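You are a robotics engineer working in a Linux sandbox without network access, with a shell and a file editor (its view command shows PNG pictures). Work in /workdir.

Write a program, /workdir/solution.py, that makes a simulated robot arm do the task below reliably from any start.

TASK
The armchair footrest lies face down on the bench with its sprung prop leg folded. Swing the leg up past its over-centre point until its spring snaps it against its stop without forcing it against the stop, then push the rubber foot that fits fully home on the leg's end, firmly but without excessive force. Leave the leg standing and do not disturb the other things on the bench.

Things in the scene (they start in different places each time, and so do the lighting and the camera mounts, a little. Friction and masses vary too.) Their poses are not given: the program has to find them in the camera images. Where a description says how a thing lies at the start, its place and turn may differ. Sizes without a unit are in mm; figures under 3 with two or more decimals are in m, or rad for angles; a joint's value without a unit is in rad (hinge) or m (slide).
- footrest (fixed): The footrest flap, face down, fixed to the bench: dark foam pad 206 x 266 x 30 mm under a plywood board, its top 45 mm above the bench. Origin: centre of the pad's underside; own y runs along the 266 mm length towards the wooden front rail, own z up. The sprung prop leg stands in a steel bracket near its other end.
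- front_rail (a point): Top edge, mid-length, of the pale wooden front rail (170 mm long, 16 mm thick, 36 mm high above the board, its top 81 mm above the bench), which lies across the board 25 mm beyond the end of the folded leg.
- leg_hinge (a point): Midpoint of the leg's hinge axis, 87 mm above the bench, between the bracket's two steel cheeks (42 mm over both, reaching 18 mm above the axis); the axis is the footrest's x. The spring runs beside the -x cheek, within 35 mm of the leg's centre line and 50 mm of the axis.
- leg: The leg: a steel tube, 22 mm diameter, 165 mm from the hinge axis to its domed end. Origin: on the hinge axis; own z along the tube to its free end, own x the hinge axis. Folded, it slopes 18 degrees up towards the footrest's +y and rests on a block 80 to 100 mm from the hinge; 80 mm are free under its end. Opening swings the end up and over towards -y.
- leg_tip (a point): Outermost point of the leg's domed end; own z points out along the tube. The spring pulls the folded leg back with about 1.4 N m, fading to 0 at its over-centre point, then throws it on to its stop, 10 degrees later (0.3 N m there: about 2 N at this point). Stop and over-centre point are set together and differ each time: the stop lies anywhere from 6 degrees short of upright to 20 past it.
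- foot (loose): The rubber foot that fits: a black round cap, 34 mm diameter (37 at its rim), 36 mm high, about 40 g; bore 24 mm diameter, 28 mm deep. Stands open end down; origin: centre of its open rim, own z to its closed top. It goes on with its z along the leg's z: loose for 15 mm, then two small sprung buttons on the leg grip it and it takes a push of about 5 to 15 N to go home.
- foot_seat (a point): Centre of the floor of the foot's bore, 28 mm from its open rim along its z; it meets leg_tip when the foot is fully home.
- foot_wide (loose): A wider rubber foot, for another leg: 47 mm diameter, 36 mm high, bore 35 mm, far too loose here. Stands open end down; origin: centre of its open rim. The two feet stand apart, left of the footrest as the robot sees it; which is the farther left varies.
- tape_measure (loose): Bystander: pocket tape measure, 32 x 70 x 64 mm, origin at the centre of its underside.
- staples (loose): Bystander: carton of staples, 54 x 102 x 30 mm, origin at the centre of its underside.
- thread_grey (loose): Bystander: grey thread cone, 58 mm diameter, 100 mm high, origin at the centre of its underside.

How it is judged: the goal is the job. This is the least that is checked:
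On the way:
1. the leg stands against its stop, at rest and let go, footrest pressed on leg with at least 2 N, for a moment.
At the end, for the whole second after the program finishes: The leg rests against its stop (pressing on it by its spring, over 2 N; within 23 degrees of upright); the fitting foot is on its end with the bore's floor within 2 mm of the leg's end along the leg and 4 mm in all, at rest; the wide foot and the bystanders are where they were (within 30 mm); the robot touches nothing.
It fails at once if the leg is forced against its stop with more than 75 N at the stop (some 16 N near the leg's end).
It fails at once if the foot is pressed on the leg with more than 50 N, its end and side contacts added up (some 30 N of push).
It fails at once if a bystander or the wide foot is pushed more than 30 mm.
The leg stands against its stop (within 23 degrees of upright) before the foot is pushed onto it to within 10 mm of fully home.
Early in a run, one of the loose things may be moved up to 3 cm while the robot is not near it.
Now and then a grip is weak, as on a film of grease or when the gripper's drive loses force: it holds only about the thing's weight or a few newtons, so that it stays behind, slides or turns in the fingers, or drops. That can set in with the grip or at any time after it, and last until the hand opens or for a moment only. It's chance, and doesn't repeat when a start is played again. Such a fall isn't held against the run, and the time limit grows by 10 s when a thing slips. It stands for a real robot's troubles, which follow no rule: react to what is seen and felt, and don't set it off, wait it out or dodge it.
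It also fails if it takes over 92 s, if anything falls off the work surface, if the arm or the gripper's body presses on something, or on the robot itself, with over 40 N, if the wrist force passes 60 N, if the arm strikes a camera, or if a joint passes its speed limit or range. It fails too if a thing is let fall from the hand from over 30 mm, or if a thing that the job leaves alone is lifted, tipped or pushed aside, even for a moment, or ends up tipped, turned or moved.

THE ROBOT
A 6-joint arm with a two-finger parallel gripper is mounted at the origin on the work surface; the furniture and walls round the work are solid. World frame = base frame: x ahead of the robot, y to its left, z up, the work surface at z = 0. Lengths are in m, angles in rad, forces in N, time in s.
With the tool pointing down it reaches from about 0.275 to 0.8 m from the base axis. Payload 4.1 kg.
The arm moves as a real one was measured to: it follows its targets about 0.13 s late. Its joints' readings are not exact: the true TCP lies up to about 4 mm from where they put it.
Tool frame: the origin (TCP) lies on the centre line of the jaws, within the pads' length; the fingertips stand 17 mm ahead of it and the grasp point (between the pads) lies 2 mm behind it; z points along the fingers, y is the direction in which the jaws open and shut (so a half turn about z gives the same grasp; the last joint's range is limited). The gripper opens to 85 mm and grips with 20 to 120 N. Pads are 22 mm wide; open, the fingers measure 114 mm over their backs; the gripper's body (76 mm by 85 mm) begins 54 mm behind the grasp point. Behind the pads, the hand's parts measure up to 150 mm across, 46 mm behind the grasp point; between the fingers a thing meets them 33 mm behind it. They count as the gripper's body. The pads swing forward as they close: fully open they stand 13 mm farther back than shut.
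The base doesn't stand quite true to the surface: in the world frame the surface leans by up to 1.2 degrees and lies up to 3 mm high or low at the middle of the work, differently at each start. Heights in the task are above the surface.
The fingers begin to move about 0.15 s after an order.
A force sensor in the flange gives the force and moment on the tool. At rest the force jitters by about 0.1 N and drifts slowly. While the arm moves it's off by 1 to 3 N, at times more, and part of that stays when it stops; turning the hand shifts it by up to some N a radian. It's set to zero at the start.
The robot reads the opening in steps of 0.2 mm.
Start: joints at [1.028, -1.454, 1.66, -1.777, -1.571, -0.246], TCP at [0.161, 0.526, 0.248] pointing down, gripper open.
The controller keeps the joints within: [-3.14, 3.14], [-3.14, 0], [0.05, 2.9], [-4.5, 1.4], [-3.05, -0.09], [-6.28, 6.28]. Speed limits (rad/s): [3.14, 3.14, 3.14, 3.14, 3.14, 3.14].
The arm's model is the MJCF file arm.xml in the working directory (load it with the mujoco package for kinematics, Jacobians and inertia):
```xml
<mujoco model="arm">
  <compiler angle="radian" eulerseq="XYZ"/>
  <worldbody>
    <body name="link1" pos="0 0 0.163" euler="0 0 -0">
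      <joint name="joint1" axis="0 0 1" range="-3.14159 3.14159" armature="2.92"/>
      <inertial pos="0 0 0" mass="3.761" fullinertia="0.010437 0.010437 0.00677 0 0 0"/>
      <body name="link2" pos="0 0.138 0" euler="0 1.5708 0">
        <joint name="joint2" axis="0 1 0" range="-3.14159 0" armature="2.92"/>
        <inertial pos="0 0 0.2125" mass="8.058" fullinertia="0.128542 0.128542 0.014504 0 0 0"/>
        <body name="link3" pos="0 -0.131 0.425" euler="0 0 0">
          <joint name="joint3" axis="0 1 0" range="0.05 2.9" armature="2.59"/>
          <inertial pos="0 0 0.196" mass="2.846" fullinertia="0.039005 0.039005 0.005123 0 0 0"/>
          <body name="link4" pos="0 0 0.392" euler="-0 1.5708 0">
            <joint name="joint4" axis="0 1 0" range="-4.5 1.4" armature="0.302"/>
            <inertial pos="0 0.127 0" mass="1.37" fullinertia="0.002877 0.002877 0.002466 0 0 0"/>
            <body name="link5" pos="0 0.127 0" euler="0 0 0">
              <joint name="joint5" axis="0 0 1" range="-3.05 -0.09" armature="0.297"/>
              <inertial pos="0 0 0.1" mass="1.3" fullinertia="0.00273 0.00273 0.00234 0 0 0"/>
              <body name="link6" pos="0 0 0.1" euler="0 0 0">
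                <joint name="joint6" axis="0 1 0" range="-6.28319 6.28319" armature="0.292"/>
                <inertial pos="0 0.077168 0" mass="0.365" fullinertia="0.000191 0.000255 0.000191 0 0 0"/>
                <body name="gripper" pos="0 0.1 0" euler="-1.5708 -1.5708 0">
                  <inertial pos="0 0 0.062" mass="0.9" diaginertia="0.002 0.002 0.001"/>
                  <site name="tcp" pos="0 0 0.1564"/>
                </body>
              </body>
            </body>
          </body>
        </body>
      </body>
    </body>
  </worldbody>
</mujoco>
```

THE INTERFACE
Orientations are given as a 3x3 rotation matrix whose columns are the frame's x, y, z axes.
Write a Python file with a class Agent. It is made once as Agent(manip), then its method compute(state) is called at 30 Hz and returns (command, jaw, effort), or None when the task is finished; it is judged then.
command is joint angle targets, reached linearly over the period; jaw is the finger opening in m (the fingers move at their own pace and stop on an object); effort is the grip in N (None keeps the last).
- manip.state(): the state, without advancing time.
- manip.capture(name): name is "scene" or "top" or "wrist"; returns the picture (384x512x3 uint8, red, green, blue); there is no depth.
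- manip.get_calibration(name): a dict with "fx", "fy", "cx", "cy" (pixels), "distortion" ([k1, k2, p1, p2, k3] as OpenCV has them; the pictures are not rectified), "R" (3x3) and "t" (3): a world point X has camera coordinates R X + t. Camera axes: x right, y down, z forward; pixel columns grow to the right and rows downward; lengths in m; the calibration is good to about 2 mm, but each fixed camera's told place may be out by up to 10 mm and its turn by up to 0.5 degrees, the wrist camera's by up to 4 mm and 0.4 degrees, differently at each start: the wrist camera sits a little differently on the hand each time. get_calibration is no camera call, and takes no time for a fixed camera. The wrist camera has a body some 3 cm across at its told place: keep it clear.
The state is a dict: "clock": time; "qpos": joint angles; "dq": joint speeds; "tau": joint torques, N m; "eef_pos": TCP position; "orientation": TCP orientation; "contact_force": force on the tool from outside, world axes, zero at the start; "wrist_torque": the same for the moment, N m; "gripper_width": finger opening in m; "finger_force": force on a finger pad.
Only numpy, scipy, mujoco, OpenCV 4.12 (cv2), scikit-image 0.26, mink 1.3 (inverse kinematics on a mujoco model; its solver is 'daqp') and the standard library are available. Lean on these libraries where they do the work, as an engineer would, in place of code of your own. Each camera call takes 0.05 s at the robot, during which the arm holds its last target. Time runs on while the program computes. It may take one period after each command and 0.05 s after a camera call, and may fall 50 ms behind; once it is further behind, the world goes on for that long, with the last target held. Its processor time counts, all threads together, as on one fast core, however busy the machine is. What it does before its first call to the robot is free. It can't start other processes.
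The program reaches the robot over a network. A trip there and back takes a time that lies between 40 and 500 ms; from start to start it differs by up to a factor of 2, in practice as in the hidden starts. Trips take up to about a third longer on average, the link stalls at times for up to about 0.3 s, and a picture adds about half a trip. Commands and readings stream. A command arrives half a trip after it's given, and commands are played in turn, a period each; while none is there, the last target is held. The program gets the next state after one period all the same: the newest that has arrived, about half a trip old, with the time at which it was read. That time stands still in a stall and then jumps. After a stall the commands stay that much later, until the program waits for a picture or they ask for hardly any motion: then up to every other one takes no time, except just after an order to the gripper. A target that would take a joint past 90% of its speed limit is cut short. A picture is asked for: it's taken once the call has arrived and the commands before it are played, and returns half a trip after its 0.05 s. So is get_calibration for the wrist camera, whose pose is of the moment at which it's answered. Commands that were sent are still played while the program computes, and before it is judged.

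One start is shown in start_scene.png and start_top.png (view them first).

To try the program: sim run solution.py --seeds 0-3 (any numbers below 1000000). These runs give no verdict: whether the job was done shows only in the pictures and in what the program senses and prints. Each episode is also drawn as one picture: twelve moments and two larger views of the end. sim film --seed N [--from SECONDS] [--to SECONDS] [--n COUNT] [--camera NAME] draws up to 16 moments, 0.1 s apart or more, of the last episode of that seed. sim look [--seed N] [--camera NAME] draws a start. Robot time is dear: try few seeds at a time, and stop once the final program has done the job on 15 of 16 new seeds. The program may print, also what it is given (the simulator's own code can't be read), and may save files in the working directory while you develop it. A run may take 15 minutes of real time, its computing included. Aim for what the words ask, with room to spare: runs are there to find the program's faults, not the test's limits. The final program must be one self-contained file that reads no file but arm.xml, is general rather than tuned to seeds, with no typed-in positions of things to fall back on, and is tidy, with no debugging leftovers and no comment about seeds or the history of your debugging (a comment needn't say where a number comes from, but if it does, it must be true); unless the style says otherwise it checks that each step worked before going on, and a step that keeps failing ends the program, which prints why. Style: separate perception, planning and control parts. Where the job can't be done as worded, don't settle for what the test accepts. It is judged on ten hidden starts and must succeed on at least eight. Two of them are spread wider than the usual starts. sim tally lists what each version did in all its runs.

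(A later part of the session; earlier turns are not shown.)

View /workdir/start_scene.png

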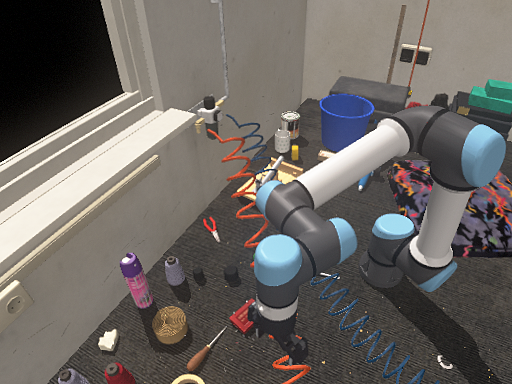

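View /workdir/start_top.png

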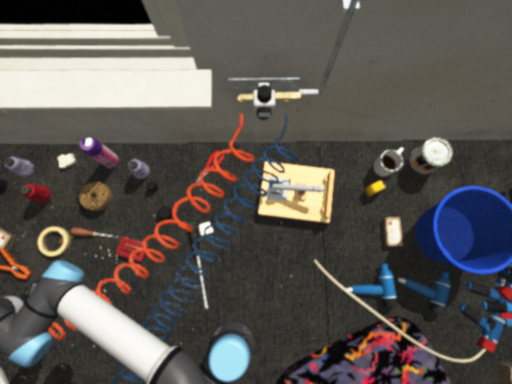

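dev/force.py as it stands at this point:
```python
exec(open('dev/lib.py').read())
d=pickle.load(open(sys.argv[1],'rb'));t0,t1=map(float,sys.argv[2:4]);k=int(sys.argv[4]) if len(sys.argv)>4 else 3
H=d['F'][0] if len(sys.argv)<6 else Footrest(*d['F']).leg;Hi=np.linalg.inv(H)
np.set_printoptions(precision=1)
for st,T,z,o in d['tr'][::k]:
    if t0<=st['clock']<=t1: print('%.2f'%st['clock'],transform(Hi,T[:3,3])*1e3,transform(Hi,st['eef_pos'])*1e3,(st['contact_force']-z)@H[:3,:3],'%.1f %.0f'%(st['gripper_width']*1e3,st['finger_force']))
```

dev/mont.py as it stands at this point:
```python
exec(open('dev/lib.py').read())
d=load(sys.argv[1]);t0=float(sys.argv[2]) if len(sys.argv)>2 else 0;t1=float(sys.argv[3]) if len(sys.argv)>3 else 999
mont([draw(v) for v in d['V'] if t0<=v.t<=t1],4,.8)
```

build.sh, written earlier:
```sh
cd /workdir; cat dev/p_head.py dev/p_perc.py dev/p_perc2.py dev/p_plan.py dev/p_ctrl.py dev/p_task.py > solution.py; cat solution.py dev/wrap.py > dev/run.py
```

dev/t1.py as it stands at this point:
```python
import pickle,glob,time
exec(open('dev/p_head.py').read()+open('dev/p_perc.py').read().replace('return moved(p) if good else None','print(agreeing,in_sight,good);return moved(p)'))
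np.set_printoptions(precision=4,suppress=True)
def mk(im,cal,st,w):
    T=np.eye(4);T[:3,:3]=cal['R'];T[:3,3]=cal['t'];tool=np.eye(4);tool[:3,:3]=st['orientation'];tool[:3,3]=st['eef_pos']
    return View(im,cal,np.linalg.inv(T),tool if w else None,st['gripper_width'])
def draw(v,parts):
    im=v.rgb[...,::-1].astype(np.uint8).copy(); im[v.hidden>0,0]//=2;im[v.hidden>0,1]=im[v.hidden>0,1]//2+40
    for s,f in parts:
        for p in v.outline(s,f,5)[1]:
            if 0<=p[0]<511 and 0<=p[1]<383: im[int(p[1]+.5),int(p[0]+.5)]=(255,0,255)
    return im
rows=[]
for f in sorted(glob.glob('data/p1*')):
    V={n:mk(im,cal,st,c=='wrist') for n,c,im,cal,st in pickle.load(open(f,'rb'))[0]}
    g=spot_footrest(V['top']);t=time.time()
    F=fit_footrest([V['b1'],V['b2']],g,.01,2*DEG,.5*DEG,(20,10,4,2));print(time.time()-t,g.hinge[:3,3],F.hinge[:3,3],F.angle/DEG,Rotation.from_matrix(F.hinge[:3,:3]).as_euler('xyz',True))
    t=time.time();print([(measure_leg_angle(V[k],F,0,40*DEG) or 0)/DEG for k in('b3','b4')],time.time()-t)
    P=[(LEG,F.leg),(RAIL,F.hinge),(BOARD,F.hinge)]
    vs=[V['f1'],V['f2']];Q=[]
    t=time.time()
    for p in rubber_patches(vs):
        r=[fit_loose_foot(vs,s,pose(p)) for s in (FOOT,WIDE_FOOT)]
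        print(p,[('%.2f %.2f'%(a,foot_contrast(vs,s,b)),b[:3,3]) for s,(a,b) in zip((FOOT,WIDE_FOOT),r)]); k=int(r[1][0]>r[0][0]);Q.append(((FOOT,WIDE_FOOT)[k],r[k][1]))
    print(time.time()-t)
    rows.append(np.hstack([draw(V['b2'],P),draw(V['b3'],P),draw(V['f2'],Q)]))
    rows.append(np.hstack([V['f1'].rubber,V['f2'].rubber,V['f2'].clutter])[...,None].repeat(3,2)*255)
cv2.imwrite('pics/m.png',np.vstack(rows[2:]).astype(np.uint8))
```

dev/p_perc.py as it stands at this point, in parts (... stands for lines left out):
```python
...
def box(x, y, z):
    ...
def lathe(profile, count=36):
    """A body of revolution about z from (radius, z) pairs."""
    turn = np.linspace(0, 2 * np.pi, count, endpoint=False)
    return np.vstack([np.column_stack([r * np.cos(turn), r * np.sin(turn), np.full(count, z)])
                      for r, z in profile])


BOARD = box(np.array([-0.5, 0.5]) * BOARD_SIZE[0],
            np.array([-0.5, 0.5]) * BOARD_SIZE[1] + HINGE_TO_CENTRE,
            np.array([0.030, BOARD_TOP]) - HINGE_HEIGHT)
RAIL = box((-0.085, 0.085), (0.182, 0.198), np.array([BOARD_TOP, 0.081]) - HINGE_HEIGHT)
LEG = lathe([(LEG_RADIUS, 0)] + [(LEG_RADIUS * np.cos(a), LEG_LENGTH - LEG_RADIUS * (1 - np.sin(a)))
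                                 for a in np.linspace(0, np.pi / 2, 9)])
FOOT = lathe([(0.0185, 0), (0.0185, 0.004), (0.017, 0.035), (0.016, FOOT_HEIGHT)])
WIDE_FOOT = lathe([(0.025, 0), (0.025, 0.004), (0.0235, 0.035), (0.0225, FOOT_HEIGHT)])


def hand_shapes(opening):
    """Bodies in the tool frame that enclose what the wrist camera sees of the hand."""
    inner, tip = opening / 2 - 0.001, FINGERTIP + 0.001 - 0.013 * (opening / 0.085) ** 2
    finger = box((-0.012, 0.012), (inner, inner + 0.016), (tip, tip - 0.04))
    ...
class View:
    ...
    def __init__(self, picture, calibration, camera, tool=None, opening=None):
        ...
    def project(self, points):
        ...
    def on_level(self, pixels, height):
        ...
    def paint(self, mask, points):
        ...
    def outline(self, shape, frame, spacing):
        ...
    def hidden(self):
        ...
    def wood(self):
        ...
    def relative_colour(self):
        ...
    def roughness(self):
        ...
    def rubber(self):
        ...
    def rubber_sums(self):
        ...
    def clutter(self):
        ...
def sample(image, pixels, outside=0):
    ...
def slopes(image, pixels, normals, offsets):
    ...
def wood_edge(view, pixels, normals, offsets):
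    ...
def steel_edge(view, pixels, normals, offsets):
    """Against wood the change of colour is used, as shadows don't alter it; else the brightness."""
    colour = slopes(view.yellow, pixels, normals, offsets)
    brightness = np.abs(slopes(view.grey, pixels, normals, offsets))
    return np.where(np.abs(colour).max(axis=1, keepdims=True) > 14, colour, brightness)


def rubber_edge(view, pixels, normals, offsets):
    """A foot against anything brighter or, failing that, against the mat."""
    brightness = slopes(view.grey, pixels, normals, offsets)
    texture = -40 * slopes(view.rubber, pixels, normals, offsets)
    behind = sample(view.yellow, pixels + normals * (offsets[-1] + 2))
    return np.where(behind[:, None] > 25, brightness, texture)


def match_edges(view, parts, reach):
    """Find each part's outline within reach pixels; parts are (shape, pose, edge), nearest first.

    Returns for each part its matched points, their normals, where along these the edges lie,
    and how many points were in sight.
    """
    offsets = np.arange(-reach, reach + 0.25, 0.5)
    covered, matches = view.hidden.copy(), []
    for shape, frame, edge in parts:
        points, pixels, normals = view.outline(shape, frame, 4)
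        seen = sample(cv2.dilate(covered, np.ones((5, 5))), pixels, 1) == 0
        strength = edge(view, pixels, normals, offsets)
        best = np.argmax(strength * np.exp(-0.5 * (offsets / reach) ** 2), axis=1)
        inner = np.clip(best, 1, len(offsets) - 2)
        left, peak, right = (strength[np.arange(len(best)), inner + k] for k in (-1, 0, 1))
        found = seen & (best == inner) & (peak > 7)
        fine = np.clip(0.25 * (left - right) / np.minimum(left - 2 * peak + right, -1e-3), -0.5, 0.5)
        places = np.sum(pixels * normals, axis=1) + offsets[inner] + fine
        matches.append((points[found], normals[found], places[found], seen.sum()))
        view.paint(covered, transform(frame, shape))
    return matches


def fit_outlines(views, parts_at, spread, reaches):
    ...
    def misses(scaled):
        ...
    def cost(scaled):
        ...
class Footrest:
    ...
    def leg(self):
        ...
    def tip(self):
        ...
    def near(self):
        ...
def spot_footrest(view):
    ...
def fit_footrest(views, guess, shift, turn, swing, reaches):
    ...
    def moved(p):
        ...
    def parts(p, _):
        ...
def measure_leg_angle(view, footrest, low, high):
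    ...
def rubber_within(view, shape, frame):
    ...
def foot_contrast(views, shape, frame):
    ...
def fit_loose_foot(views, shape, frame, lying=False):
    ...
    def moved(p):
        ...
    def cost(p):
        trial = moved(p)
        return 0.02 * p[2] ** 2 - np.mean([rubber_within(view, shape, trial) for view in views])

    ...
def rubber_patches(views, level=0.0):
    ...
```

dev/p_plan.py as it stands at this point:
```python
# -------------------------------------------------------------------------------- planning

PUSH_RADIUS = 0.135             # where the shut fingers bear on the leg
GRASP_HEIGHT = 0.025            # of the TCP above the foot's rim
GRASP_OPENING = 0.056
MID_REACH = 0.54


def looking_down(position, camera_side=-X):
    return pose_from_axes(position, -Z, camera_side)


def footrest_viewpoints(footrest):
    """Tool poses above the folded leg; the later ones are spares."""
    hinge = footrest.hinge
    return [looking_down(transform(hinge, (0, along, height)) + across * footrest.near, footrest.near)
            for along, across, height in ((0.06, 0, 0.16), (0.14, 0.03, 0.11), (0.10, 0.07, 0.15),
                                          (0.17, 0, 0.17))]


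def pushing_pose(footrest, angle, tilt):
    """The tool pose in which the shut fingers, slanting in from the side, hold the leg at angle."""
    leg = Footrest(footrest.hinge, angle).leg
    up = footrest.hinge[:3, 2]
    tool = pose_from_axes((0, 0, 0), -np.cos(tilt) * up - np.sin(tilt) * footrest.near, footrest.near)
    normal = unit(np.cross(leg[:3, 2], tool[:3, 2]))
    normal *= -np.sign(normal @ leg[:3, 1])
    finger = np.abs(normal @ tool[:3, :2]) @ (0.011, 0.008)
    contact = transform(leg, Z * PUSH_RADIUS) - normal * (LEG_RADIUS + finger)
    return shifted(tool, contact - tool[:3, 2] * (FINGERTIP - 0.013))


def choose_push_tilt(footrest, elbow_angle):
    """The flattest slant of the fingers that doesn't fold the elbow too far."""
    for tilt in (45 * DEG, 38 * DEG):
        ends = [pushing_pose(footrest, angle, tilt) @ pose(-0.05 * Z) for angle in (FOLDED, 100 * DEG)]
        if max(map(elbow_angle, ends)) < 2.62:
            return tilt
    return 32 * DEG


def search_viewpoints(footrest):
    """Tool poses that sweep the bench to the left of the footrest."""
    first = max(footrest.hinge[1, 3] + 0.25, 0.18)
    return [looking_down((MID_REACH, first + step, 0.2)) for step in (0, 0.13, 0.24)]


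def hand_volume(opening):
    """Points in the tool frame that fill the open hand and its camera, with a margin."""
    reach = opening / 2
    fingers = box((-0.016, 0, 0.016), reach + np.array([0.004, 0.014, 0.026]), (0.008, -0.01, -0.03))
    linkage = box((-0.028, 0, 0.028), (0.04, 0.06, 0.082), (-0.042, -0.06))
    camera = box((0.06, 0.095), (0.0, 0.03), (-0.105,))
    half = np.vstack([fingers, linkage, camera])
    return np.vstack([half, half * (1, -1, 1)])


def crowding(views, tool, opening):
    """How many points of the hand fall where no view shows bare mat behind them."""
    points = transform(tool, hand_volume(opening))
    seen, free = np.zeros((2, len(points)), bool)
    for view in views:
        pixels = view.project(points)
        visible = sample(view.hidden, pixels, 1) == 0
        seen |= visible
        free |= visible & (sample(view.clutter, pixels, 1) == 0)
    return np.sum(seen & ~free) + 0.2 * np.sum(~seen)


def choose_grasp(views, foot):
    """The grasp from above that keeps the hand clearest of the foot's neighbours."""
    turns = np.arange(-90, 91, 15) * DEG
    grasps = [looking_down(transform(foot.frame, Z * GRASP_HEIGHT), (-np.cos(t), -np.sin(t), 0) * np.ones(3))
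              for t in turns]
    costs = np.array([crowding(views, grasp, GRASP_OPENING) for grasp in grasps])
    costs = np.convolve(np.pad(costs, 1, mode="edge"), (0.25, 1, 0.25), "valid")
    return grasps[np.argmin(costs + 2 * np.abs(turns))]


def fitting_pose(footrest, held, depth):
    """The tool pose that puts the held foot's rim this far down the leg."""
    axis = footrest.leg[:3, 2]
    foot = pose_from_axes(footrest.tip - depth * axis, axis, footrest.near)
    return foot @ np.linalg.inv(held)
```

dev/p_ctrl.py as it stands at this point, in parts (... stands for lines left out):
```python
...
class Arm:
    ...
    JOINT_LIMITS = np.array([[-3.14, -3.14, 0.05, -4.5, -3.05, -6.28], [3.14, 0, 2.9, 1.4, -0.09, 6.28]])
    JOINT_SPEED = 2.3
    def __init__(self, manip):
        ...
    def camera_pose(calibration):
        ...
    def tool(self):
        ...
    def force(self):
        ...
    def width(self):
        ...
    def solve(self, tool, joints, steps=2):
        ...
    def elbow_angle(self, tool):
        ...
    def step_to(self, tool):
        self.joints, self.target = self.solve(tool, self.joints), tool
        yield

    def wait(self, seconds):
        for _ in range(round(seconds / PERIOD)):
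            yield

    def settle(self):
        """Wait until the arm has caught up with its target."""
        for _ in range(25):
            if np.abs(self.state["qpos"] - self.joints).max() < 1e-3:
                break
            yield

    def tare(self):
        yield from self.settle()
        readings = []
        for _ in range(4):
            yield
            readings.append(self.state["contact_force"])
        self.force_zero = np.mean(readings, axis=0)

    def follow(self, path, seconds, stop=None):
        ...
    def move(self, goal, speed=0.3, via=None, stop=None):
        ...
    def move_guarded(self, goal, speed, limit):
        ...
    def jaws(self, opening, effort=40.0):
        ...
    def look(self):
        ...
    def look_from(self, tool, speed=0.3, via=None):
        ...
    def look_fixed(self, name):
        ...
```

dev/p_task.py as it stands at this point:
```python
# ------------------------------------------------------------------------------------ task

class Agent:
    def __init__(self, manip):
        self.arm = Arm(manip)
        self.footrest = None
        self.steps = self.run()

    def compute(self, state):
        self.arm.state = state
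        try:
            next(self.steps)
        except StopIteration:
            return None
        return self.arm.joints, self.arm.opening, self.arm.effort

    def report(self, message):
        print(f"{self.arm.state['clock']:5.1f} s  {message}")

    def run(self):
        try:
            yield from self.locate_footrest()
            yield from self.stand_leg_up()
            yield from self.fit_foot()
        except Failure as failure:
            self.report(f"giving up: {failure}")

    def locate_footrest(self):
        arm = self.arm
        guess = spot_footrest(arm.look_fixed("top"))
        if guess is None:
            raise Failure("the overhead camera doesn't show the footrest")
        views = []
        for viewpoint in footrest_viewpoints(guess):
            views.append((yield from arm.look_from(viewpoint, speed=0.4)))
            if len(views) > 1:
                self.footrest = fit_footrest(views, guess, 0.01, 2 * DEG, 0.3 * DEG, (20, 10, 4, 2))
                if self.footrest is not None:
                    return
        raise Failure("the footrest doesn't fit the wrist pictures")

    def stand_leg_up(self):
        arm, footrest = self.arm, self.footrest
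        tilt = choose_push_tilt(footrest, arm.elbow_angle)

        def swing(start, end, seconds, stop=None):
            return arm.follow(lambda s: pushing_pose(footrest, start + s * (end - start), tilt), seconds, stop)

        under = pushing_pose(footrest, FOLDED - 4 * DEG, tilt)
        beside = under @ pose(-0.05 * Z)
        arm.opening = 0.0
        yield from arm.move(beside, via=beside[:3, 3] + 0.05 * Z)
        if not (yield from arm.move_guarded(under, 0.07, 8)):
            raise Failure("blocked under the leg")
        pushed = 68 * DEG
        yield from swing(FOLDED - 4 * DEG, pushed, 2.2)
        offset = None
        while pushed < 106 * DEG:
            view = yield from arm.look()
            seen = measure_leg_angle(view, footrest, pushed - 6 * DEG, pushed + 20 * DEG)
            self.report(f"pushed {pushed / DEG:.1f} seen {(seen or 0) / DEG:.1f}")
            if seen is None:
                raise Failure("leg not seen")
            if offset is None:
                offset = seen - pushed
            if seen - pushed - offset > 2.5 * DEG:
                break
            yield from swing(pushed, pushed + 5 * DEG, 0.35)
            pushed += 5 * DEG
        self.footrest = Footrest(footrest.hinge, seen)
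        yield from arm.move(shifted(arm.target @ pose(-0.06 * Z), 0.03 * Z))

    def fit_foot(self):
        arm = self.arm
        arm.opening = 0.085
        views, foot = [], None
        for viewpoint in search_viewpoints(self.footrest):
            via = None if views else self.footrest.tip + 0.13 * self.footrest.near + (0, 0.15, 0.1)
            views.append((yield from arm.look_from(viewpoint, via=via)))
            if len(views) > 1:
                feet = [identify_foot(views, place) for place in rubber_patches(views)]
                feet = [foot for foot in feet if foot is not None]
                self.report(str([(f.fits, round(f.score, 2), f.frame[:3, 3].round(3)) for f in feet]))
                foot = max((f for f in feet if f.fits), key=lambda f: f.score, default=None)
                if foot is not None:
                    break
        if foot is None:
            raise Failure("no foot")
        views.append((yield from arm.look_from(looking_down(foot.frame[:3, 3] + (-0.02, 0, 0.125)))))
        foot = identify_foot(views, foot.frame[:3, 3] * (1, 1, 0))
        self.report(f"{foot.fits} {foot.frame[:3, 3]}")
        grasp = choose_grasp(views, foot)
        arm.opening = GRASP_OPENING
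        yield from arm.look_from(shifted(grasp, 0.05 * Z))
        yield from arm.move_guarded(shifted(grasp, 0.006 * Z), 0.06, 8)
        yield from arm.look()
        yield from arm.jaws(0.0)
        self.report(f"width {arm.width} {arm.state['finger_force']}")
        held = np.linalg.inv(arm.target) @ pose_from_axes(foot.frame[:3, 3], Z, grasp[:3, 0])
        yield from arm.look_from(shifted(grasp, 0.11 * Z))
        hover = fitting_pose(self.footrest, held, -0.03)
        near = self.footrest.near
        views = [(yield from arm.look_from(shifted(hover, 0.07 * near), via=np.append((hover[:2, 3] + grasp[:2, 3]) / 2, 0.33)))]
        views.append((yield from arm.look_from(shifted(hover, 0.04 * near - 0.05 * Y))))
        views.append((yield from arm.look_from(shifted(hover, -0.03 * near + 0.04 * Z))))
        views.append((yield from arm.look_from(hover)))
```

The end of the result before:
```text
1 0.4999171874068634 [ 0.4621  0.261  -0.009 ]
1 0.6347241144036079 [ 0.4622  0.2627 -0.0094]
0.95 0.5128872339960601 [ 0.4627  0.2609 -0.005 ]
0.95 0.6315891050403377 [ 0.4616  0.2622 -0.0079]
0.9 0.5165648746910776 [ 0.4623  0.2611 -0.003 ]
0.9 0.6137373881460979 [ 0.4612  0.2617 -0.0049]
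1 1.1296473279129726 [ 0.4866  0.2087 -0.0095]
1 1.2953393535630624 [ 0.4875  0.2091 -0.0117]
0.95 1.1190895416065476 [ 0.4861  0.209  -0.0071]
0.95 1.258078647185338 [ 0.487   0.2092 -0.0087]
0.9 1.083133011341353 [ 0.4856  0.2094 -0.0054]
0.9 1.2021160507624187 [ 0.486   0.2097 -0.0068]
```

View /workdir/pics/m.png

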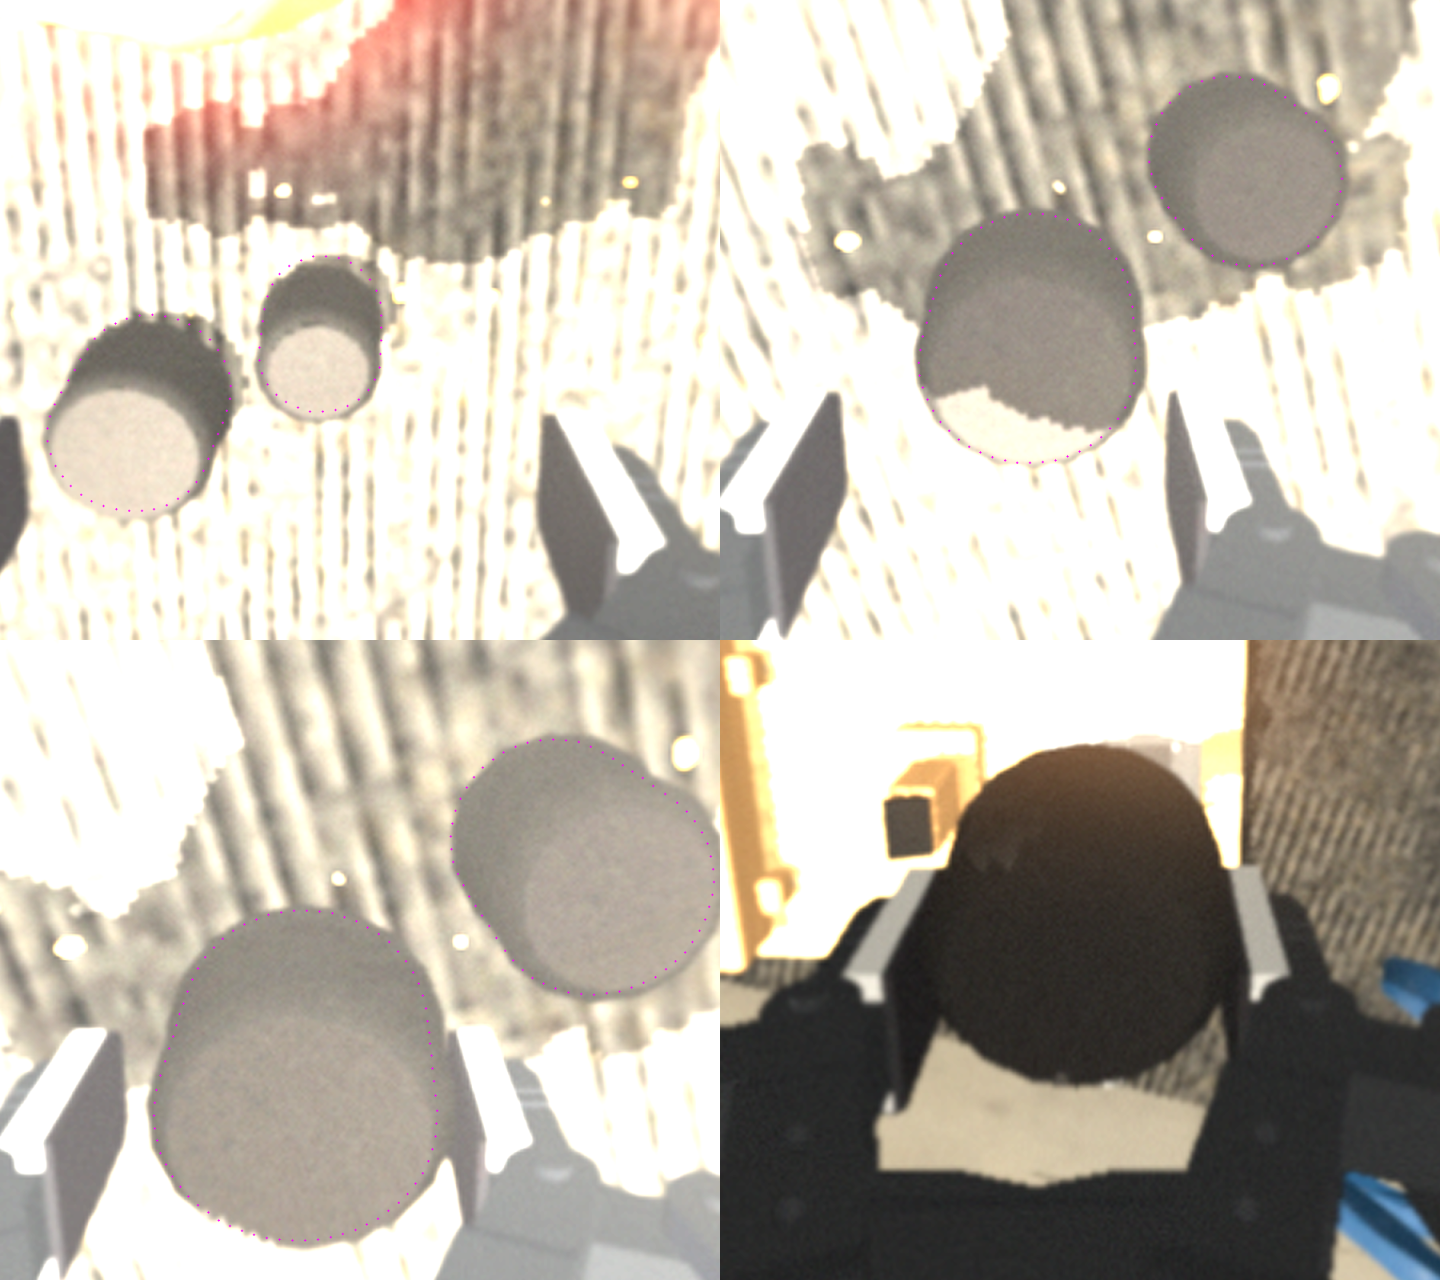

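```bash
cd /workdir; python3 - <<'E'
def sub(fn,*pairs):
    s=open(fn).read()
    for a,b in pairs:
        assert a in s,(fn,a); s=s.replace(a,b)
    open(fn,'w').write(s)
def cut(fn,a,b,new):
    s=open(fn).read();i=s.index(a);j=s.index(b,i) if b else len(s);open(fn,'w').write(s[:i]+new+s[j:])
open('dev/ed.py','w').write('''def sub(fn,*pairs):
    s=open(fn).read()
    for a,b in pairs:
        assert a in s,(fn,a); s=s.replace(a,b)
    open(fn,'w').write(s)
def cut(fn,a,b,new):
    s=open(fn).read();i=s.index(a);j=s.index(b,i) if b else len(s);open(fn,'w').write(s[:i]+new+s[j:])
''')
sub('dev/p_perc.py',("FOOT = lathe([(0.0185, 0), (0.0185, 0.004), (0.017, 0.035), (0.016, FOOT_HEIGHT)])\nWIDE_FOOT = lathe([(0.025, 0), (0.025, 0.004), (0.0235, 0.035), (0.0225, FOOT_HEIGHT)])",
"FOOT = lathe([(0.017, 0), (0.0183, 0.002), (0.017, 0.033), (0.015, FOOT_HEIGHT)])\nWIDE_FOOT = lathe([(0.0235, 0), (0.0248, 0.002), (0.0235, 0.033), (0.0215, FOOT_HEIGHT)])"),
("""        return 0.02 * p[2] ** 2 - np.mean([rubber_within(view, shape, trial) for view in views])""",
"""        strayed = 0.02 * p[2] ** 2 + max(np.linalg.norm(p[:2]) - 1.5, 0) ** 2
        return strayed - np.mean([rubber_within(view, shape, trial) for view in views])"""))
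cut('dev/p_perc.py','def rubber_edge','def match_edges','''def rubber_edge(view, pixels, normals, offsets):
    return slopes(view.grey, pixels, normals, offsets)


''')
cut('dev/p_plan.py','def pushing_pose','def choose_push','''def pushing_pose(footrest, angle, tilt):
    """The tool pose in which the shut fingers, slanting in from the side, hold the leg at angle.

    The fingertips stay in the plane of the swing: sliding in further under load would jam them.
    """
    leg = Footrest(footrest.hinge, angle).leg
    up, behind = footrest.hinge[:3, 2], leg[:3, 1]
    tool = pose_from_axes((0, 0, 0), -np.cos(tilt) * up - np.sin(tilt) * footrest.near, footrest.near)
    normal = unit(np.cross(leg[:3, 2], tool[:3, 2]))
    gap = LEG_RADIUS + np.abs(normal @ tool[:3, :2]) @ (0.011, 0.010)
    crossing = transform(leg, Z * PUSH_RADIUS) + behind * gap / abs(normal @ behind)
    return shifted(tool, crossing - tool[:3, 2] * (FINGERTIP - 0.006))


''')
sub('dev/p_plan.py',('GRASP_HEIGHT = 0.025','GRASP_HEIGHT = 0.027'))
cut('dev/p_plan.py','def fitting_pose',None,'''def fitting_pose(footrest, held, depth):
    """The tool pose that puts the held foot's rim this far down the leg."""
    axis = footrest.leg[:3, 2]
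    foot = pose_from_axes(footrest.tip - depth * axis, -axis, footrest.near) @ pose(rotvec=X * np.pi)
    return foot @ np.linalg.inv(held)


def leg_viewpoints(footrest):
    """Tool poses from which the standing leg's end shows beside the hand; the later ones are spares."""
    above = fitting_pose(footrest, AS_GRASPED, -0.035)
    return [above @ pose(offset) for offset in
            ((-0.02, 0.04, 0), (-0.02, -0.04, 0), (-0.02, -0.08, -0.01), (-0.02, 0, -0.06), (-0.02, 0.08, -0.01))]


def backdrop_viewpoints(footrest):
    """Tool poses in which the pale board lies behind the held foot."""
    above = fitting_pose(footrest, AS_GRASPED, -0.035)
    return [shifted(above, across * footrest.near + along * footrest.hinge[:3, 1])
            for across, along in ((0.065, 0.05), (0.065, 0.11))]


''')
sub('dev/p_plan.py',('MID_REACH = 0.54\n','MID_REACH = 0.54\nAS_GRASPED = pose(Z * GRASP_HEIGHT, X * np.pi)      # the foot in the tool frame\n'))
cut('dev/p_ctrl.py','    def settle','    def tare','''    def settle(self):
        """Wait until the arm has caught up with its target."""
        earliest = self.state["clock"] + 0.2
        for _ in range(30):
            if self.state["clock"] >= earliest and np.abs(self.state["dq"]).max() < 0.02 \\
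                    and np.abs(self.state["qpos"] - self.joints).max() < 0.01:
                break
            yield

''')
cut('dev/p_task.py',"            seen = measure_leg_angle(view","            if offset is None",'''            seen = measure_leg_angle(view, footrest, pushed - 6 * DEG, pushed + 20 * DEG)
            self.report(f"pushed {pushed / DEG:.1f} seen {(seen or 0) / DEG:.1f}")
            if seen is None:
                yield from swing(pushed, 68 * DEG, 0.8)
                seen = measure_leg_angle((yield from arm.look()), footrest, 60 * DEG, 115 * DEG)
                self.report(f"back seen {(seen or 0) / DEG:.1f}")
                if seen > 80 * DEG:
                    break
                yield from swing(68 * DEG, pushed, 0.8)
                seen = pushed + offset
''')
cut('dev/p_task.py',"        grasp = choose_grasp",None,'''        if not foot.fits: raise Failure("wide")
        grasp = choose_grasp(views, foot)
        arm.opening = GRASP_OPENING
        yield from arm.look_from(shifted(grasp, 0.05 * Z))
        yield from arm.move_guarded(grasp, 0.06, 8)
        yield from arm.jaws(0.0)
        self.report(f"width {arm.width} {arm.state['finger_force']}")
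        yield from arm.look_from(shifted(grasp, 0.11 * Z))
        views = []
        for viewpoint in leg_viewpoints(self.footrest):
            via = None if views else np.append((viewpoint[:2, 3] + grasp[:2, 3]) / 2, 0.35)
            views.append((yield from arm.look_from(viewpoint, via=via)))
            if len(views) > 1:
                footrest = fit_footrest(views, self.footrest, 0.002, 0.3 * DEG, 1.5 * DEG, (12, 6, 3, 2))
                if footrest is not None:
                    break
        self.report(f"tip {self.footrest.tip} {footrest.tip} {footrest.angle / DEG}")
        self.footrest = footrest
        view = yield from arm.look_from(backdrop_viewpoints(footrest)[0])
        held = fit_held_foot([view], AS_GRASPED)
        self.report(f"held {held[:3, 3]} {held[:3, 2]}")
        yield from arm.move(fitting_pose(footrest, held, -0.012))
        yield from arm.move(fitting_pose(footrest, held, -0.004))
        yield from arm.tare()
        self.report("press")
        axis = -footrest.leg[:3, 2]
        depth, side = -0.004, np.zeros(3)
        while depth < 0.034:
            push = -arm.force @ axis
            lateral = arm.force + push * axis
            if push > 19 or np.linalg.norm(lateral) > 14:
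                break
            side += lateral * max(0, 1 - 1.5 / np.linalg.norm(lateral)) * 0.00012 * PERIOD
            depth += (0.004 if depth < 0.024 else 0.0012) * PERIOD
            yield from arm.step_to(shifted(fitting_pose(footrest, held, depth), side))
        self.report(f"depth {depth} side {side}")
        yield from arm.wait(0.6)
        yield from arm.jaws(0.06)
        yield from arm.move(arm.target @ pose(-0.05 * Z))
        for viewpoint in leg_viewpoints(footrest)[:2]:
            yield from arm.look_from(viewpoint)
''')
E
sh dev/build.sh; sim run dev/run.py --seeds 0-1
```

```text
seed 0: ran (48.14 s, 0.39 s of it while the program computed)
  peaks (forces smoothed over 0.04 s; joint_speed as a share of its limit): {'wrist_N': 19.39, 'joint_speed': 0.71}
  printed:
      9.2 s  pushed 68.0 seen 69.6
     10.0 s  pushed 73.0 seen 75.0
     10.7 s  pushed 78.0 seen 80.0
     11.4 s  pushed 83.0 seen 85.0
     12.2 s  pushed 88.0 seen 90.0
     12.9 s  pushed 93.0 seen 95.0
     13.6 s  pushed 98.0 seen 0.0
     14.8 s  back seen 105.6
     18.4 s  [(False, np.float64(1.17), array([ 0.508,  0.362, -0.008])), (True, np.float64(0.6), array([ 0.548,  0.181, -0.003]))]
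     19.6 s  True [ 0.54795916  0.18222145 -0.00344762]
     22.2 s  width 0.033784 39.07755296677351
     25.8 s  tip [ 0.5684727  -0.06895182  0.24661739] [ 0.5666303  -0.07045651  0.25215533] 105.37719569969863
     26.8 s  held [0.00153712 0.0014388  0.02321524] [-2.81404358e-02 -1.22464680e-16 -9.99603980e-01]
     28.0 s  press
     43.3 s  depth 0.03401333333333284 side [ 0.00299829 -0.00024837 -0.00016599]
    data/r_17992186948_1676.pkl
seed 1: ran (47.56 s, 0.33 s of it while the program computed)
  peaks (forces smoothed over 0.04 s; joint_speed as a share of its limit): {'wrist_N': 16.05, 'joint_speed': 0.71}
  printed:
      9.6 s  pushed 68.0 seen 68.0
     10.4 s  pushed 73.0 seen 73.4
     11.2 s  pushed 78.0 seen 78.4
     12.0 s  pushed 83.0 seen 84.2
     12.8 s  pushed 88.0 seen 92.4
     16.6 s  [(False, np.float64(1.07), array([ 0.486,  0.208, -0.009])), (True, np.float64(0.48), array([ 0.462,  0.261, -0.007]))]
     17.9 s  True [ 0.4616488   0.26119836 -0.0068843 ]
     21.0 s  width 0.033128 39.076662277802825
     25.3 s  tip [ 0.53069438 -0.18670482  0.25061713] [ 0.53110537 -0.18868493  0.25151428] 91.50036127223322
     26.4 s  held [-0.00040268 -0.00247482  0.0251646 ] [-6.74562248e-03 -1.22464680e-16 -9.99977248e-01]
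     27.5 s  press
     42.7 s  depth 0.03401333333333284 side [ 2.10539858e-03  4.66536042e-04 -3.63052112e-05]
    data/r_17992187017_1675.pkl
seed 0 drawn, picture: /workdir/pics/film_9_0.png
seed 1 drawn, picture: /workdir/pics/film_9_1.png
2 run
```

```bash
cd /workdir; python3 dev/force.py data/r_17992186948_1676.pkl 6.5 9.3 6;  python3 dev/force.py data/r_17992186948_1676.pkl 28 45 10 leg; echo;python3 dev/force.py data/r_17992187017_1675.pkl 27.5 45 10 leg; python3 dev/mont.py data/r_17992186948_1676.pkl 19;cp pics/m.png pics/z.png; python3 dev/mont.py data/r_17992187017_1675.pkl 19; python3 -c "
import cv2,numpy as np;cv2.imwrite('pics/m.png',np.vstack([cv2.imread('pics/z.png'),cv2.imread('pics/m.png')]))"
```

View /workdir/pics/m.png

```text
6.53 [  9.4 138.1   4.7] [ 20.8 138.1  16.5] [ 0.1  1.2 -0.5] 0.0 0
6.73 [  8.7 138.1   5.1] [ 10.6 138.1   5.8] [-0.4  0.1 -0.3] 0.0 0
6.92 [  8.6 137.9  11. ] [  8.8 138.    5. ] [ 1.  -0.5  0.2] 0.0 0
7.13 [  8.4 136.8  21.6] [  8.6 137.9  10.5] [ 0.4 -0.2 -4.2] 0.0 2
7.33 [  8.2 134.1  36.1] [  9.2 136.4  19.2] [  2.7  -4.  -13.5] 0.0 5
7.53 [  7.9 128.7  52.9] [  9.2 133.3  32.7] [  6.7  -8.2 -14.9] 0.0 6
7.72 [  7.6 120.3  70.3] [  9.  128.4  48.2] [  9.9  -7.3 -16.9] 0.0 7
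7.93 [  7.4 109.5  86.3] [  8.7 120.3  66.2] [  9.3  -5.6 -15.8] 0.0 6
8.12 [ 7.2 97.6 99.6] [  8.4 110.5  81.8] [ 10.7  -1.  -13.2] 0.0 4
8.33 [  7.   86.7 109.2] [ 8.  98.6 96.4] [ 4.5  5.8 -7.9] -0.0 5
8.53 [  7.   78.5 115.2] [  7.7  87.8 106.7] [  4.    0.7 -10.4] -0.0 4
8.73 [  6.9  74.5 117.9] [  7.5  79.5 113.3] [ 2.2  1.7 -7.9] -0.0 3
8.93 [  6.9  74.2 118. ] [  7.4  75.2 116.4] [ 3.3  2.7 -7.3] -0.0 3
9.28 [  6.9  70.9 120. ] [  7.3  74.4 116.9] [ 2.8  3.2 -7. ] -0.0 3
28.12 [ -0.9   1.4 191.6] [ -0.9   1.4 192.2] [-0.1 -0.3  0.1] 33.6 40
28.42 [ -0.9   1.4 190.2] [ -0.9   1.4 191.3] [-0.2 -0.   0.5] 33.6 40
28.79 [ -0.9   1.4 188.9] [ -0.9   1.4 190.4] [-1.1 -0.6  0.1] 33.6 40
29.12 [ -0.9   1.4 187.6] [ -0.9   1.4 189.3] [-1.1  0.   0.3] 33.6 40
29.46 [ -0.9   1.4 186.2] [ -0.9   1.4 188. ] [-0.7 -0.2 -0.3] 33.6 40
29.79 [ -0.9   1.4 184.9] [ -0.9   1.4 186.6] [-0.4 -0.9 -0.2] 33.6 40
30.12 [ -0.9   1.4 183.6] [ -0.9   1.4 185.3] [-0.6 -0.4  0.4] 33.6 40
30.46 [ -0.9   1.4 182.2] [ -0.9   1.4 184. ] [-1.4 -0.3  0.1] 33.6 40
30.78 [ -0.9   1.4 180.9] [ -0.9   1.4 182.7] [-1.1 -0.5  0.8] 33.6 40
31.12 [ -0.9   1.4 179.6] [ -0.9   1.4 181.3] [-1.   0.2  0.6] 33.6 40
31.46 [ -0.9   1.4 178.2] [ -0.9   1.4 180. ] [-0.9 -0.1  0.3] 33.6 40
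31.79 [ -0.9   1.4 176.9] [ -0.9   1.4 178.6] [-0.8 -0.1  0.3] 33.6 40
32.12 [ -0.9   1.4 175.6] [ -0.9   1.4 177.3] [-1.1 -0.2  0.5] 33.6 40
32.45 [ -0.9   1.4 174.2] [ -0.9   1.4 176. ] [-0.8 -0.5 -0.1] 33.6 40
32.78 [ -0.9   1.4 172.9] [ -0.9   1.4 174.7] [-0.5  0.6  0.9] 33.6 40
33.12 [ -0.9   1.4 171.6] [ -1.    1.4 173.4] [-0.6 -0.3  2.5] 33.6 40
33.46 [ -0.9   1.4 170.2] [ -1.1   1.4 172.4] [-2.6 -1.   3.9] 33.6 40
33.79 [ -1.    1.4 168.9] [ -1.3   1.5 171.2] [-3.9 -1.   5.2] 33.6 40
34.12 [ -1.1   1.4 167.6] [ -1.5   1.4 170.1] [-5.2 -0.9  6.4] 33.6 40
34.46 [ -1.3   1.4 166.2] [ -1.7   1.4 168.8] [-6.8 -1.   6.2] 33.6 40
34.79 [ -1.5   1.3 164.9] [ -1.8   1.4 167.5] [-7.  -1.5  6. ] 33.6 40
35.12 [ -1.7   1.3 164. ] [ -2.    1.3 166.1] [-7.  -1.7  5.9] 33.6 40
35.46 [ -1.9   1.2 163.6] [ -2.3   1.3 165. ] [-6.1 -1.   5.6] 33.6 40
35.79 [ -2.1   1.2 163.2] [ -2.5   1.2 164.2] [-5.2 -1.1  6.5] 33.6 40
36.12 [ -2.3   1.2 162.8] [ -2.5   1.1 163.3] [-6.9 -0.9  1.6] 33.6 40
36.46 [ -2.5   1.1 162.4] [ -2.8   1.1 163. ] [-6.  -1.1  3.1] 33.6 40
36.79 [ -2.6   1.1 162. ] [ -3.    1.1 162.8] [-4.9 -1.3  5. ] 33.6 40
37.12 [ -2.8   1.1 161.6] [ -3.    1.  162.1] [-5.6 -1.1  1.2] 33.6 40
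37.46 [ -2.9   1.  161.2] [ -3.2   1.  161.8] [-5.  -0.5  3.5] 33.6 40
37.79 [ -3.    1.  160.8] [ -3.3   1.  161.6] [-4.  -0.2  4.3] 33.6 40
38.12 [ -3.2   1.  160.4] [ -3.4   1.  160.9] [-4.1 -0.3  2.4] 33.6 40
38.46 [ -3.3   1.  160. ] [ -3.5   1.  160.7] [-3.7 -0.5  4.3] 33.6 40
38.79 [ -3.4   1.  159.6] [ -3.5   0.9 160. ] [-4.2 -0.6  1.4] 33.6 40
39.12 [ -3.4   1.  159.2] [ -3.6   0.9 159.8] [-2.7 -1.3  4.1] 33.6 40
39.46 [ -3.5   0.9 158.8] [ -3.6   0.9 159.2] [-3.6 -1.1  1.2] 33.6 40
39.79 [ -3.6   0.9 158.4] [ -3.7   0.9 158.9] [-2.4 -1.   3.9] 33.6 40
40.12 [ -3.6   0.9 158. ] [ -3.8   0.9 158.6] [-1.6 -1.1  4.3] 33.6 40
40.46 [ -3.6   0.9 157.6] [ -3.8   0.9 158. ] [-2.3 -1.   2.6] 33.6 40
40.79 [ -3.7   0.9 157.2] [ -3.8   0.9 157.9] [-1.4 -1.2  5.3] 33.6 40
41.12 [ -3.7   0.9 156.8] [ -3.8   0.9 157.2] [-2.  -0.9  2.5] 33.6 40
41.46 [ -3.7   0.8 156.4] [ -3.8   0.9 156.9] [-2.1 -0.9  2.7] 33.6 40
41.78 [ -3.7   0.8 156. ] [ -3.9   0.9 156.7] [-1.5 -1.1  3.6] 33.6 40
42.12 [ -3.8   0.8 155.6] [ -3.9   0.8 156.1] [-2.1 -0.9  2.9] 33.6 40
42.46 [ -3.8   0.8 155.2] [ -4.    0.8 155.9] [-1.5 -0.6  5. ] 33.6 40
42.79 [ -3.8   0.8 154.8] [ -3.9   0.8 155.3] [-2.6 -0.7  2.4] 33.6 40
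43.12 [ -3.8   0.8 154.4] [ -4.    0.8 155. ] [-1.8 -0.9  3.3] 33.6 40
43.46 [ -3.8   0.8 154.2] [ -4.    0.8 154.5] [-1.9 -1.   2.3] 33.6 40
43.79 [ -3.8   0.8 154.2] [ -4.    0.8 154.4] [-1.9 -0.9  2.2] 33.6 40
44.12 [ -3.8   0.8 154.2] [ -4.    0.8 154.4] [-1.9 -0.8  2.3] 33.6 40
44.45 [ -3.8   0.8 154.2] [ -3.8   0.8 154.2] [-0.6 -0.4  0.3] 60.0 0
44.79 [ -2.7   0.8 195.6] [ -3.7   0.7 155.6] [-1.1  0.1 -1.2] 60.0 0

27.70 [  0.6  -2.5 193.1] [  0.6  -2.5 194. ] [-0.2  0.2  0.1] 33.0 40
28.03 [  0.6  -2.5 191.8] [  0.6  -2.5 192.7] [-0.5 -0.   0.5] 33.0 40
28.37 [  0.6  -2.5 190.4] [  0.6  -2.5 191.4] [-0.9  0.9  0.2] 33.0 40
28.70 [  0.6  -2.5 189.1] [  0.6  -2.5 190.1] [-0.3  0.7 -0.3] 33.0 40
29.03 [  0.6  -2.5 187.8] [  0.6  -2.5 188.7] [-0.9  0.1  0.4] 33.0 40
29.37 [  0.6  -2.5 186.4] [  0.6  -2.5 187.4] [-0.2 -0.4  0.4] 33.0 40
29.70 [  0.6  -2.5 185.1] [  0.6  -2.5 186.1] [-0.5  0.2  0.5] 33.0 40
30.03 [  0.6  -2.5 183.8] [  0.6  -2.5 184.7] [0.1 0.4 0.5] 33.0 40
30.37 [  0.6  -2.5 182.4] [  0.6  -2.5 183.4] [-0.3 -0.1  0.6] 33.0 40
30.70 [  0.6  -2.5 181.1] [  0.6  -2.5 182.1] [-0.5 -0.7  0.3] 33.0 40
31.03 [  0.6  -2.5 179.8] [  0.6  -2.5 180.7] [-0.4  0.3  0.3] 33.0 40
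31.37 [  0.6  -2.5 178.4] [  0.6  -2.5 179.4] [-0.1  0.3  0.7] 33.0 40
31.70 [  0.6  -2.5 177.1] [  0.5  -2.5 178.2] [-0.   0.1  2. ] 33.0 40
32.03 [  0.6  -2.5 175.8] [  0.3  -2.5 177. ] [-1.8 -0.4  3.4] 33.0 40
32.37 [  0.5  -2.5 174.4] [  0.2  -2.5 175.9] [-3.3 -0.8  4.6] 33.0 40
32.70 [  0.4  -2.5 173.1] [ -0.   -2.5 174.6] [-4.  -0.7  5.6] 33.0 40
33.03 [  0.3  -2.5 171.8] [ -0.2  -2.6 173.3] [-4.9 -0.5  5.6] 33.0 40
33.37 [  0.2  -2.5 170.4] [ -0.4  -2.6 172. ] [-5.3 -0.5  5.7] 33.0 40
33.70 [  0.   -2.6 169.1] [ -0.5  -2.6 170.8] [-5.4 -0.8  5.8] 33.0 40
34.03 [ -0.1  -2.6 167.8] [ -0.7  -2.5 169.5] [-6.3  0.5  6.2] 33.0 40
34.37 [ -0.3  -2.6 166.4] [ -0.8  -2.6 167.9] [-6.1  0.6  5. ] 33.0 40
34.70 [ -0.5  -2.5 165.7] [ -1.   -2.5 166.6] [-5.5  0.6  5.4] 33.0 40
35.03 [ -0.7  -2.5 165.3] [ -1.1  -2.6 165.9] [-6.   0.7  1.8] 33.0 40
35.37 [ -0.9  -2.5 164.9] [ -1.2  -2.5 165.6] [-4.6  0.3  4. ] 33.0 40
35.70 [ -1.   -2.5 164.5] [ -1.3  -2.5 165.1] [-4.7  0.7  1.7] 33.0 40
36.03 [ -1.1  -2.5 164.1] [ -1.4  -2.5 164.7] [-3.5  0.3  3.6] 33.0 40
36.37 [ -1.1  -2.5 163.7] [ -1.4  -2.4 164.5] [-2.2  0.2  5.2] 33.0 40
36.70 [ -1.2  -2.5 163.3] [ -1.4  -2.5 163.8] [-3.1  0.7  2.2] 33.0 40
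37.03 [ -1.2  -2.4 162.9] [ -1.5  -2.4 163.6] [-2.4  1.1  3.9] 33.0 40
37.37 [ -1.3  -2.4 162.5] [ -1.5  -2.4 163.1] [-3.2  0.7  1.9] 33.0 40
37.70 [ -1.3  -2.4 162.1] [ -1.6  -2.4 162.7] [-2.6  0.7  3. ] 33.0 40
38.03 [ -1.4  -2.4 161.7] [ -1.6  -2.3 162.5] [-2.2  0.5  1.6] 33.0 40
38.37 [ -1.4  -2.4 161.3] [ -1.6  -2.4 161.8] [-2.7  0.9  2.2] 33.0 40
38.70 [ -1.5  -2.4 160.9] [ -1.7  -2.3 161.6] [-2.1  0.5  4.9] 33.0 40
39.03 [ -1.5  -2.4 160.5] [ -1.7  -2.4 161. ] [-2.5  0.5  1.3] 33.0 40
39.37 [ -1.6  -2.4 160.1] [ -1.7  -2.3 160.7] [-2.2  0.5  3.8] 33.0 40
39.70 [ -1.6  -2.4 159.7] [ -1.7  -2.3 160.3] [-1.9  0.2  2. ] 33.0 40
40.03 [ -1.6  -2.4 159.3] [ -1.7  -2.3 159.9] [-1.6  0.2  3.3] 33.0 40
40.37 [ -1.6  -2.4 158.9] [ -1.7  -2.3 159.4] [-1.2  0.2  0.9] 33.0 40
40.70 [ -1.6  -2.4 158.5] [ -1.7  -2.3 159. ] [-1.5  0.1  1.9] 33.0 40
41.03 [ -1.6  -2.4 158.1] [ -1.8  -2.3 158.8] [-1.6  0.2  4.5] 33.0 40
41.37 [ -1.6  -2.4 157.7] [ -1.7  -2.3 158.2] [-1.6  0.2  2.9] 33.0 40
41.70 [ -1.6  -2.4 157.3] [ -1.8  -2.3 158. ] [-1.  -0.3  5.3] 33.0 40
42.03 [ -1.6  -2.4 156.9] [ -1.7  -2.3 157.4] [-1.5  0.1  2.8] 33.0 40
42.37 [ -1.6  -2.4 156.5] [ -1.7  -2.3 157.1] [-1.   0.2  3.7] 33.0 40
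42.70 [ -1.6  -2.4 156.1] [ -1.7  -2.3 156.7] [-1.6  0.5  1. ] 33.0 40
43.03 [ -1.6  -2.4 156.1] [ -1.7  -2.3 156.4] [-0.6  0.5  2.8] 33.0 40
43.37 [ -1.6  -2.4 156.1] [ -1.7  -2.3 156.4] [-0.7  0.5  2.9] 33.0 40
43.70 [ -1.6  -2.4 156.1] [ -1.6  -2.4 156.2] [0.5 0.8 0.3] 47.6 0
44.03 [ -1.6  -2.4 160.1] [ -1.6  -2.4 156.1] [0.6 0.9 0.3] 60.0 0
44.37 [ -1.6  -3.1 206.6] [ -1.4  -2.4 172.7] [ 0.1 -0.  -0.1] 60.0 0
44.70 [-20. -40. 227.] [ -5.5 -10.9 210.3] [ 1.7  1.  -1.3] 60.0 0
```

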